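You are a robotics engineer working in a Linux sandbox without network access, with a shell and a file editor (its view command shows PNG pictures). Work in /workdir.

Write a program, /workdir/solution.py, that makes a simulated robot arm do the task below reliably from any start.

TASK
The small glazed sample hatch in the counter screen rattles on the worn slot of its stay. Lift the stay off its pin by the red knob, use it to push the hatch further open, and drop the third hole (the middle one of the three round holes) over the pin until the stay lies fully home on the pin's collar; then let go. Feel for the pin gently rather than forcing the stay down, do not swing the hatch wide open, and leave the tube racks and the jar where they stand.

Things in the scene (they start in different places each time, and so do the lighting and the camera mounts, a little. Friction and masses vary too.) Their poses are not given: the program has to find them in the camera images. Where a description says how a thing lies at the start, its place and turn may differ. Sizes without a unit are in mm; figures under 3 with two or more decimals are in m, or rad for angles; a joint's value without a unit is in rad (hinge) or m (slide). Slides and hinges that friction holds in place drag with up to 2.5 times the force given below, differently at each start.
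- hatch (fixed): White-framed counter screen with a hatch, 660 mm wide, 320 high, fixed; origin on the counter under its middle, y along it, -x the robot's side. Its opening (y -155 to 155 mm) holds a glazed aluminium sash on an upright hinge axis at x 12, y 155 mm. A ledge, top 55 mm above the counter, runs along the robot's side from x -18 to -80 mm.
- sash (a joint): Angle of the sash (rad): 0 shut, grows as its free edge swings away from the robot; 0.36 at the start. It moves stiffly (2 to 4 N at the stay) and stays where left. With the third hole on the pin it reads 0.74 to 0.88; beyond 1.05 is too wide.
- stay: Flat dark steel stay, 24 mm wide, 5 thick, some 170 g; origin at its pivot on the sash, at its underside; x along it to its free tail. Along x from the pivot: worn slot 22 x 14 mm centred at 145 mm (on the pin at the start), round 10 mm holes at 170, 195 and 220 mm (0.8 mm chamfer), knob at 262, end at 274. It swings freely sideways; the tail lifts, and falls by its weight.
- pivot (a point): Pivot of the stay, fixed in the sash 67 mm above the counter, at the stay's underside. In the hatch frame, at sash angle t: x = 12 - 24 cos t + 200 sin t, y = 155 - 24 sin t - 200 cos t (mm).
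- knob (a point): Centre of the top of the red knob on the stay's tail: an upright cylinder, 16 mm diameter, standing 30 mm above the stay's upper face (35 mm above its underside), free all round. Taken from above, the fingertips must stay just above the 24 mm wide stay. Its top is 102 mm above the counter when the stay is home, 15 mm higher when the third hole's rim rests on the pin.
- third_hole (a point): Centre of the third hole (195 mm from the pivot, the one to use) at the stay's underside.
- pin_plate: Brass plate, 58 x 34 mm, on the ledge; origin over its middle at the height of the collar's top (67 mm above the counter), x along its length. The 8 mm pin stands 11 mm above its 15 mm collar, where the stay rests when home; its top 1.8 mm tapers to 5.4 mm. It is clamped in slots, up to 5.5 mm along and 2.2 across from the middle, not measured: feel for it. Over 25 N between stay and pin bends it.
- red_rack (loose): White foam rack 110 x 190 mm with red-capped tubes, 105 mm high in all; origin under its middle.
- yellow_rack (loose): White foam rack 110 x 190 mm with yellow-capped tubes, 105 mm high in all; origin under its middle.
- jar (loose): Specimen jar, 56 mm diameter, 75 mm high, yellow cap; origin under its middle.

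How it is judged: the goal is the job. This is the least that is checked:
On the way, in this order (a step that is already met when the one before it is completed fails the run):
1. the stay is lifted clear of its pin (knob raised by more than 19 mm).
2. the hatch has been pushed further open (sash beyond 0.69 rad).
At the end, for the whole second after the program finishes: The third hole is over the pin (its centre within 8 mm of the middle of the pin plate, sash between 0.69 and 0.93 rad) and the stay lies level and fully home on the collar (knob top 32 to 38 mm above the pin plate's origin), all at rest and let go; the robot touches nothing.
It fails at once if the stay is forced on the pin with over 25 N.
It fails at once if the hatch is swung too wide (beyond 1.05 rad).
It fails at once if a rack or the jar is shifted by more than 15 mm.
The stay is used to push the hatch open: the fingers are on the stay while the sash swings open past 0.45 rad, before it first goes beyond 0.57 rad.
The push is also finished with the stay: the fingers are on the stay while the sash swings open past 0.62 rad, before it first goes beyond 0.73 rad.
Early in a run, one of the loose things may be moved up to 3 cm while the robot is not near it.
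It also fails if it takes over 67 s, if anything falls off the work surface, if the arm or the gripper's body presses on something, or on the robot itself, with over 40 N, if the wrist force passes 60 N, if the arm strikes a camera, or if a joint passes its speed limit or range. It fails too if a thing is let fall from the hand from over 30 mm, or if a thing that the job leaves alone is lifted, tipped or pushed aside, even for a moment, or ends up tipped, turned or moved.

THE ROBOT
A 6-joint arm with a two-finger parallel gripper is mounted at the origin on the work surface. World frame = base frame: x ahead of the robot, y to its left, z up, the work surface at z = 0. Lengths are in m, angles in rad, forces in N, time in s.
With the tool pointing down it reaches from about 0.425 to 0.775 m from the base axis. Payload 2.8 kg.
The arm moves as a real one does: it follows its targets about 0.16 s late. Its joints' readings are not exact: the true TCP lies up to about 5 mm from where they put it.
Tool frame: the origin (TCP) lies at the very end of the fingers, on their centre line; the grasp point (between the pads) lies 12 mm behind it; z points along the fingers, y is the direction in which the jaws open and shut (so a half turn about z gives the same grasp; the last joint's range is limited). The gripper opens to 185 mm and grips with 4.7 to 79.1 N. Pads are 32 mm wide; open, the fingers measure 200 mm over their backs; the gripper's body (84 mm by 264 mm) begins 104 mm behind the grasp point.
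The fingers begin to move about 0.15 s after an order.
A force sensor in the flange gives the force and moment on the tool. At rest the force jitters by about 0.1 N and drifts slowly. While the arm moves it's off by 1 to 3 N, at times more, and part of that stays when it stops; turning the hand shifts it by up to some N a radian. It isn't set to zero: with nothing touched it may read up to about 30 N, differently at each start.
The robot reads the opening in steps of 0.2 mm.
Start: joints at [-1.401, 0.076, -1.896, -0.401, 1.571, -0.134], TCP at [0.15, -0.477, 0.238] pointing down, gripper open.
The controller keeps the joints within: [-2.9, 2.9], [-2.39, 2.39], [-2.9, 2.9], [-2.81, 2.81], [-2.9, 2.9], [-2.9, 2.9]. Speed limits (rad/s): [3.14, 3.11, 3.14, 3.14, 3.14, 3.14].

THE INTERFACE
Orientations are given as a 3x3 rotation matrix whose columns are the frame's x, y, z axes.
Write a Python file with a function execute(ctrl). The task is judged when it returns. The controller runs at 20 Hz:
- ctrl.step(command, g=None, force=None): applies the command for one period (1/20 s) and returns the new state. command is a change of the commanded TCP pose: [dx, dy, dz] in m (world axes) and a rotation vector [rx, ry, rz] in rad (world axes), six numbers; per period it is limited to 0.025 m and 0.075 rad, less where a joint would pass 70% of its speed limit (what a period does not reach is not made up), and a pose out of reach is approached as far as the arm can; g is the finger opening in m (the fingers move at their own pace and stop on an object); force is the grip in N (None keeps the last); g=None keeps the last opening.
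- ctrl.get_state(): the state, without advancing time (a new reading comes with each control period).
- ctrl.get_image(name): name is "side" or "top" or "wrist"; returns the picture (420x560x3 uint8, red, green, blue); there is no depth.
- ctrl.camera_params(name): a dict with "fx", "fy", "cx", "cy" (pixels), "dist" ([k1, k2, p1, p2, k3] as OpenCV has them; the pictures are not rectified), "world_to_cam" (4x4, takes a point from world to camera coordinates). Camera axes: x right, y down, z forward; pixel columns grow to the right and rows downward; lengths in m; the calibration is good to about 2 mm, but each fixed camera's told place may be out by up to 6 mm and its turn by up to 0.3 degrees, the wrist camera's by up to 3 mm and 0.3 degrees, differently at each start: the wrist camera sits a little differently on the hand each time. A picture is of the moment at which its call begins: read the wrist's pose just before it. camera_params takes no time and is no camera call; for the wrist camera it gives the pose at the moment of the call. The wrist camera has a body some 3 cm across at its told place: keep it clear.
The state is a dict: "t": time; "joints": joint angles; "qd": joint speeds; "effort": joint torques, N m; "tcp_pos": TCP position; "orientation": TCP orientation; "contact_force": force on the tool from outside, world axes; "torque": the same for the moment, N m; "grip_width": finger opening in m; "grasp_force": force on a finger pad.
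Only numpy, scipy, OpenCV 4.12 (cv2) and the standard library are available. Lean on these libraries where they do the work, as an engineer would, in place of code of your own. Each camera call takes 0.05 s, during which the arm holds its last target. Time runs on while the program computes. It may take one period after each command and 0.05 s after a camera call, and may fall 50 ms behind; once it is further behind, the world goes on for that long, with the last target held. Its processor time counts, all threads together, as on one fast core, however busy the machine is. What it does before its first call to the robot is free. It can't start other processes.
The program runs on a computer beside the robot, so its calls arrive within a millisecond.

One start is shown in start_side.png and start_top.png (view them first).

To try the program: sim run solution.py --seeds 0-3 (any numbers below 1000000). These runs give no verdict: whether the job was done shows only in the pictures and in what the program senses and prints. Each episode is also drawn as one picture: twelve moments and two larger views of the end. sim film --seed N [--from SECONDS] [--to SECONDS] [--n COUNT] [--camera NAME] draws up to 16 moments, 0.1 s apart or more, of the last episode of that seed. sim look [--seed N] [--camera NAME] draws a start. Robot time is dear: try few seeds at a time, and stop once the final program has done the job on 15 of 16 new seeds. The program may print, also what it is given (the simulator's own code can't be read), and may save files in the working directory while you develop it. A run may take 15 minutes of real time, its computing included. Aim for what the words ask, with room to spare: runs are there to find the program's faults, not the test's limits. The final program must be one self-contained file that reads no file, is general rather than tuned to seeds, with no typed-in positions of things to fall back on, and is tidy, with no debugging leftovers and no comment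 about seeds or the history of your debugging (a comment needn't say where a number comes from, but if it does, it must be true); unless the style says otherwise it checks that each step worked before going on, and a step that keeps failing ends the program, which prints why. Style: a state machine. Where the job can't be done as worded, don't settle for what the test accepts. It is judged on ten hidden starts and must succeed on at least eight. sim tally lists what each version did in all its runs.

View /workdir/start_side.png

View /workdir/start_top.png

```bash
cd /workdir; ls -la; sim --help; nproc; python3 -V
```

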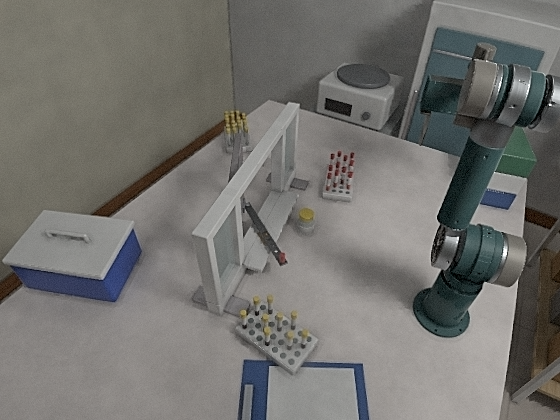

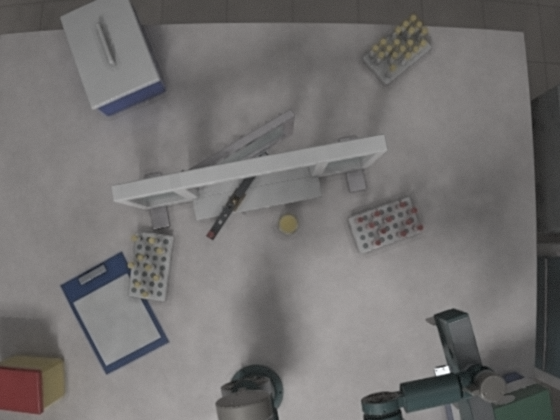

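```text
total 632
drwxr-xr-x  3 agent agent   4096 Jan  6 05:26 .
drwxr-xr-x 23 root  root    4096 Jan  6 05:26 ..
drwxr-xr-x  2 agent agent   4096 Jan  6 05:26 pics
-rw-r--r--  1 agent agent 357882 Jan  1  1970 start_side.png
-rw-r--r--  1 agent agent 272585 Jan  1  1970 start_top.png
usage: sim [-h] {run,look,film,tally} ...

positional arguments:
  {run,look,film,tally}

options:
  -h, --help            show this help message and exit
4
Python 3.13.15
```

```bash
cd /workdir; for c in run look film tally; do sim $c --help; done; ls pics
cat > probe.py <<'E'
import numpy as np, cv2
def execute(ctrl):
    np.set_printoptions(precision=4,suppress=True)
    s=ctrl.get_state(); print(s)
    for n in ['side','top','wrist']:
        print(n,ctrl.camera_params(n))
        cv2.imwrite('/workdir/p_%s.png'%n,ctrl.get_image(n)[...,::-1])
E
sim run probe.py --seeds 0
```

```text
usage: sim run [-h] [--seeds SEEDS] [--film] program

positional arguments:
  program

options:
  -h, --help     show this help message and exit
  --seeds SEEDS
  --film
usage: sim look [-h] [--seed SEED] [--camera CAMERA]

options:
  -h, --help       show this help message and exit
  --seed SEED
  --camera CAMERA
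usage: sim film [-h] [--seed SEED] [--from START] [--to STOP] [--n N]
                [--camera CAMERA]

options:
  -h, --help       show this help message and exit
  --seed SEED
  --from START
  --to STOP
  --n N
  --camera CAMERA
usage: sim tally [-h] [program]

positional arguments:
  program

options:
  -h, --help  show this help message and exit
seed 0: ran (1.45 s)
  peaks (forces smoothed over 0.04 s; joint_speed as a share of its limit): {'wrist_N': 0.15, 'joint_speed': 0.0}
  printed:
    {'t': 0.0, 'joints': array([-1.401 ,  0.0768, -1.8964, -0.4005,  1.5708, -0.134 ]), 'qd': array([ 0.0019, -0.001 , -0.0035, -0.0013, -0.0028,  0.0001]), 'effort': array([  0.0143, -20.5437,  23.6904,  -5.4088,   0.0102,   0.0068]), 'tcp_pos': array([ 0.1495, -0.4766,  0.2377]), 'orientation': array([[ 0.2991, -0.9542, -0.0003],
           [-0.9542, -0.2991,  0.0019],
           [-0.0019, -0.0003, -1.    ]]), 'contact_force': array([  7.1751,  13.5092, -22.6099]), 'torque': array([ 0.4481, -0.0217,  0.1301]), 'grasp_force': 0.0, 'grip_width': 0.184667}
    side {'fx': 359.5560252722983, 'fy': 359.5560252722983, 'cx': 279.3466739606645, 'cy': 209.34248033540723, 'dist': array([-0.0895,  0.    ,  0.    ,  0.    ,  0.    ]), 'world_to_cam': array([[-0.8769, -0.4804,  0.0142,  0.4521],
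           [-0.3284,  0.5774, -0.7476,  0.2871],
           [ 0.3509, -0.6602, -0.664 ,  0.9792],
           [ 0.    ,  0.    ,  0.    ,  1.    ]])}
    top {'fx': 549.9537765520939, 'fy': 549.9537765520939, 'cx': 278.45827256076075, 'cy': 200.82377790355656, 'dist': array([-0.2151,  0.    ,  0.    ,  0.    ,  0.    ]), 'world_to_cam': array([[-0.0073, -1.    ,  0.0012, -0.0702],
           [-0.9957,  0.0072, -0.0919,  0.5627],
           [ 0.0919, -0.0018, -0.9958,  1.5222],
           [ 0.    ,  0.    ,  0.    ,  1.    ]])}
    wrist {'fx': 375.36022702841484, 'fy': 375.36022702841484, 'cx': 281.0584415360587, 'cy': 214.34966420635732, 'dist': array([-0.1042,  0.    ,  0.    ,  0.    ,  0.    ]), 'world_to_cam': array([[-0.9545, -0.2982,  0.0005,  0.0152],
           [-0.2903,  0.9295,  0.2276,  0.4566],
           [-0.0684,  0.2171, -0.9737,  0.5654],
           [ 0.    ,  0.    ,  0.    ,  1.    ]])}
1 run
```

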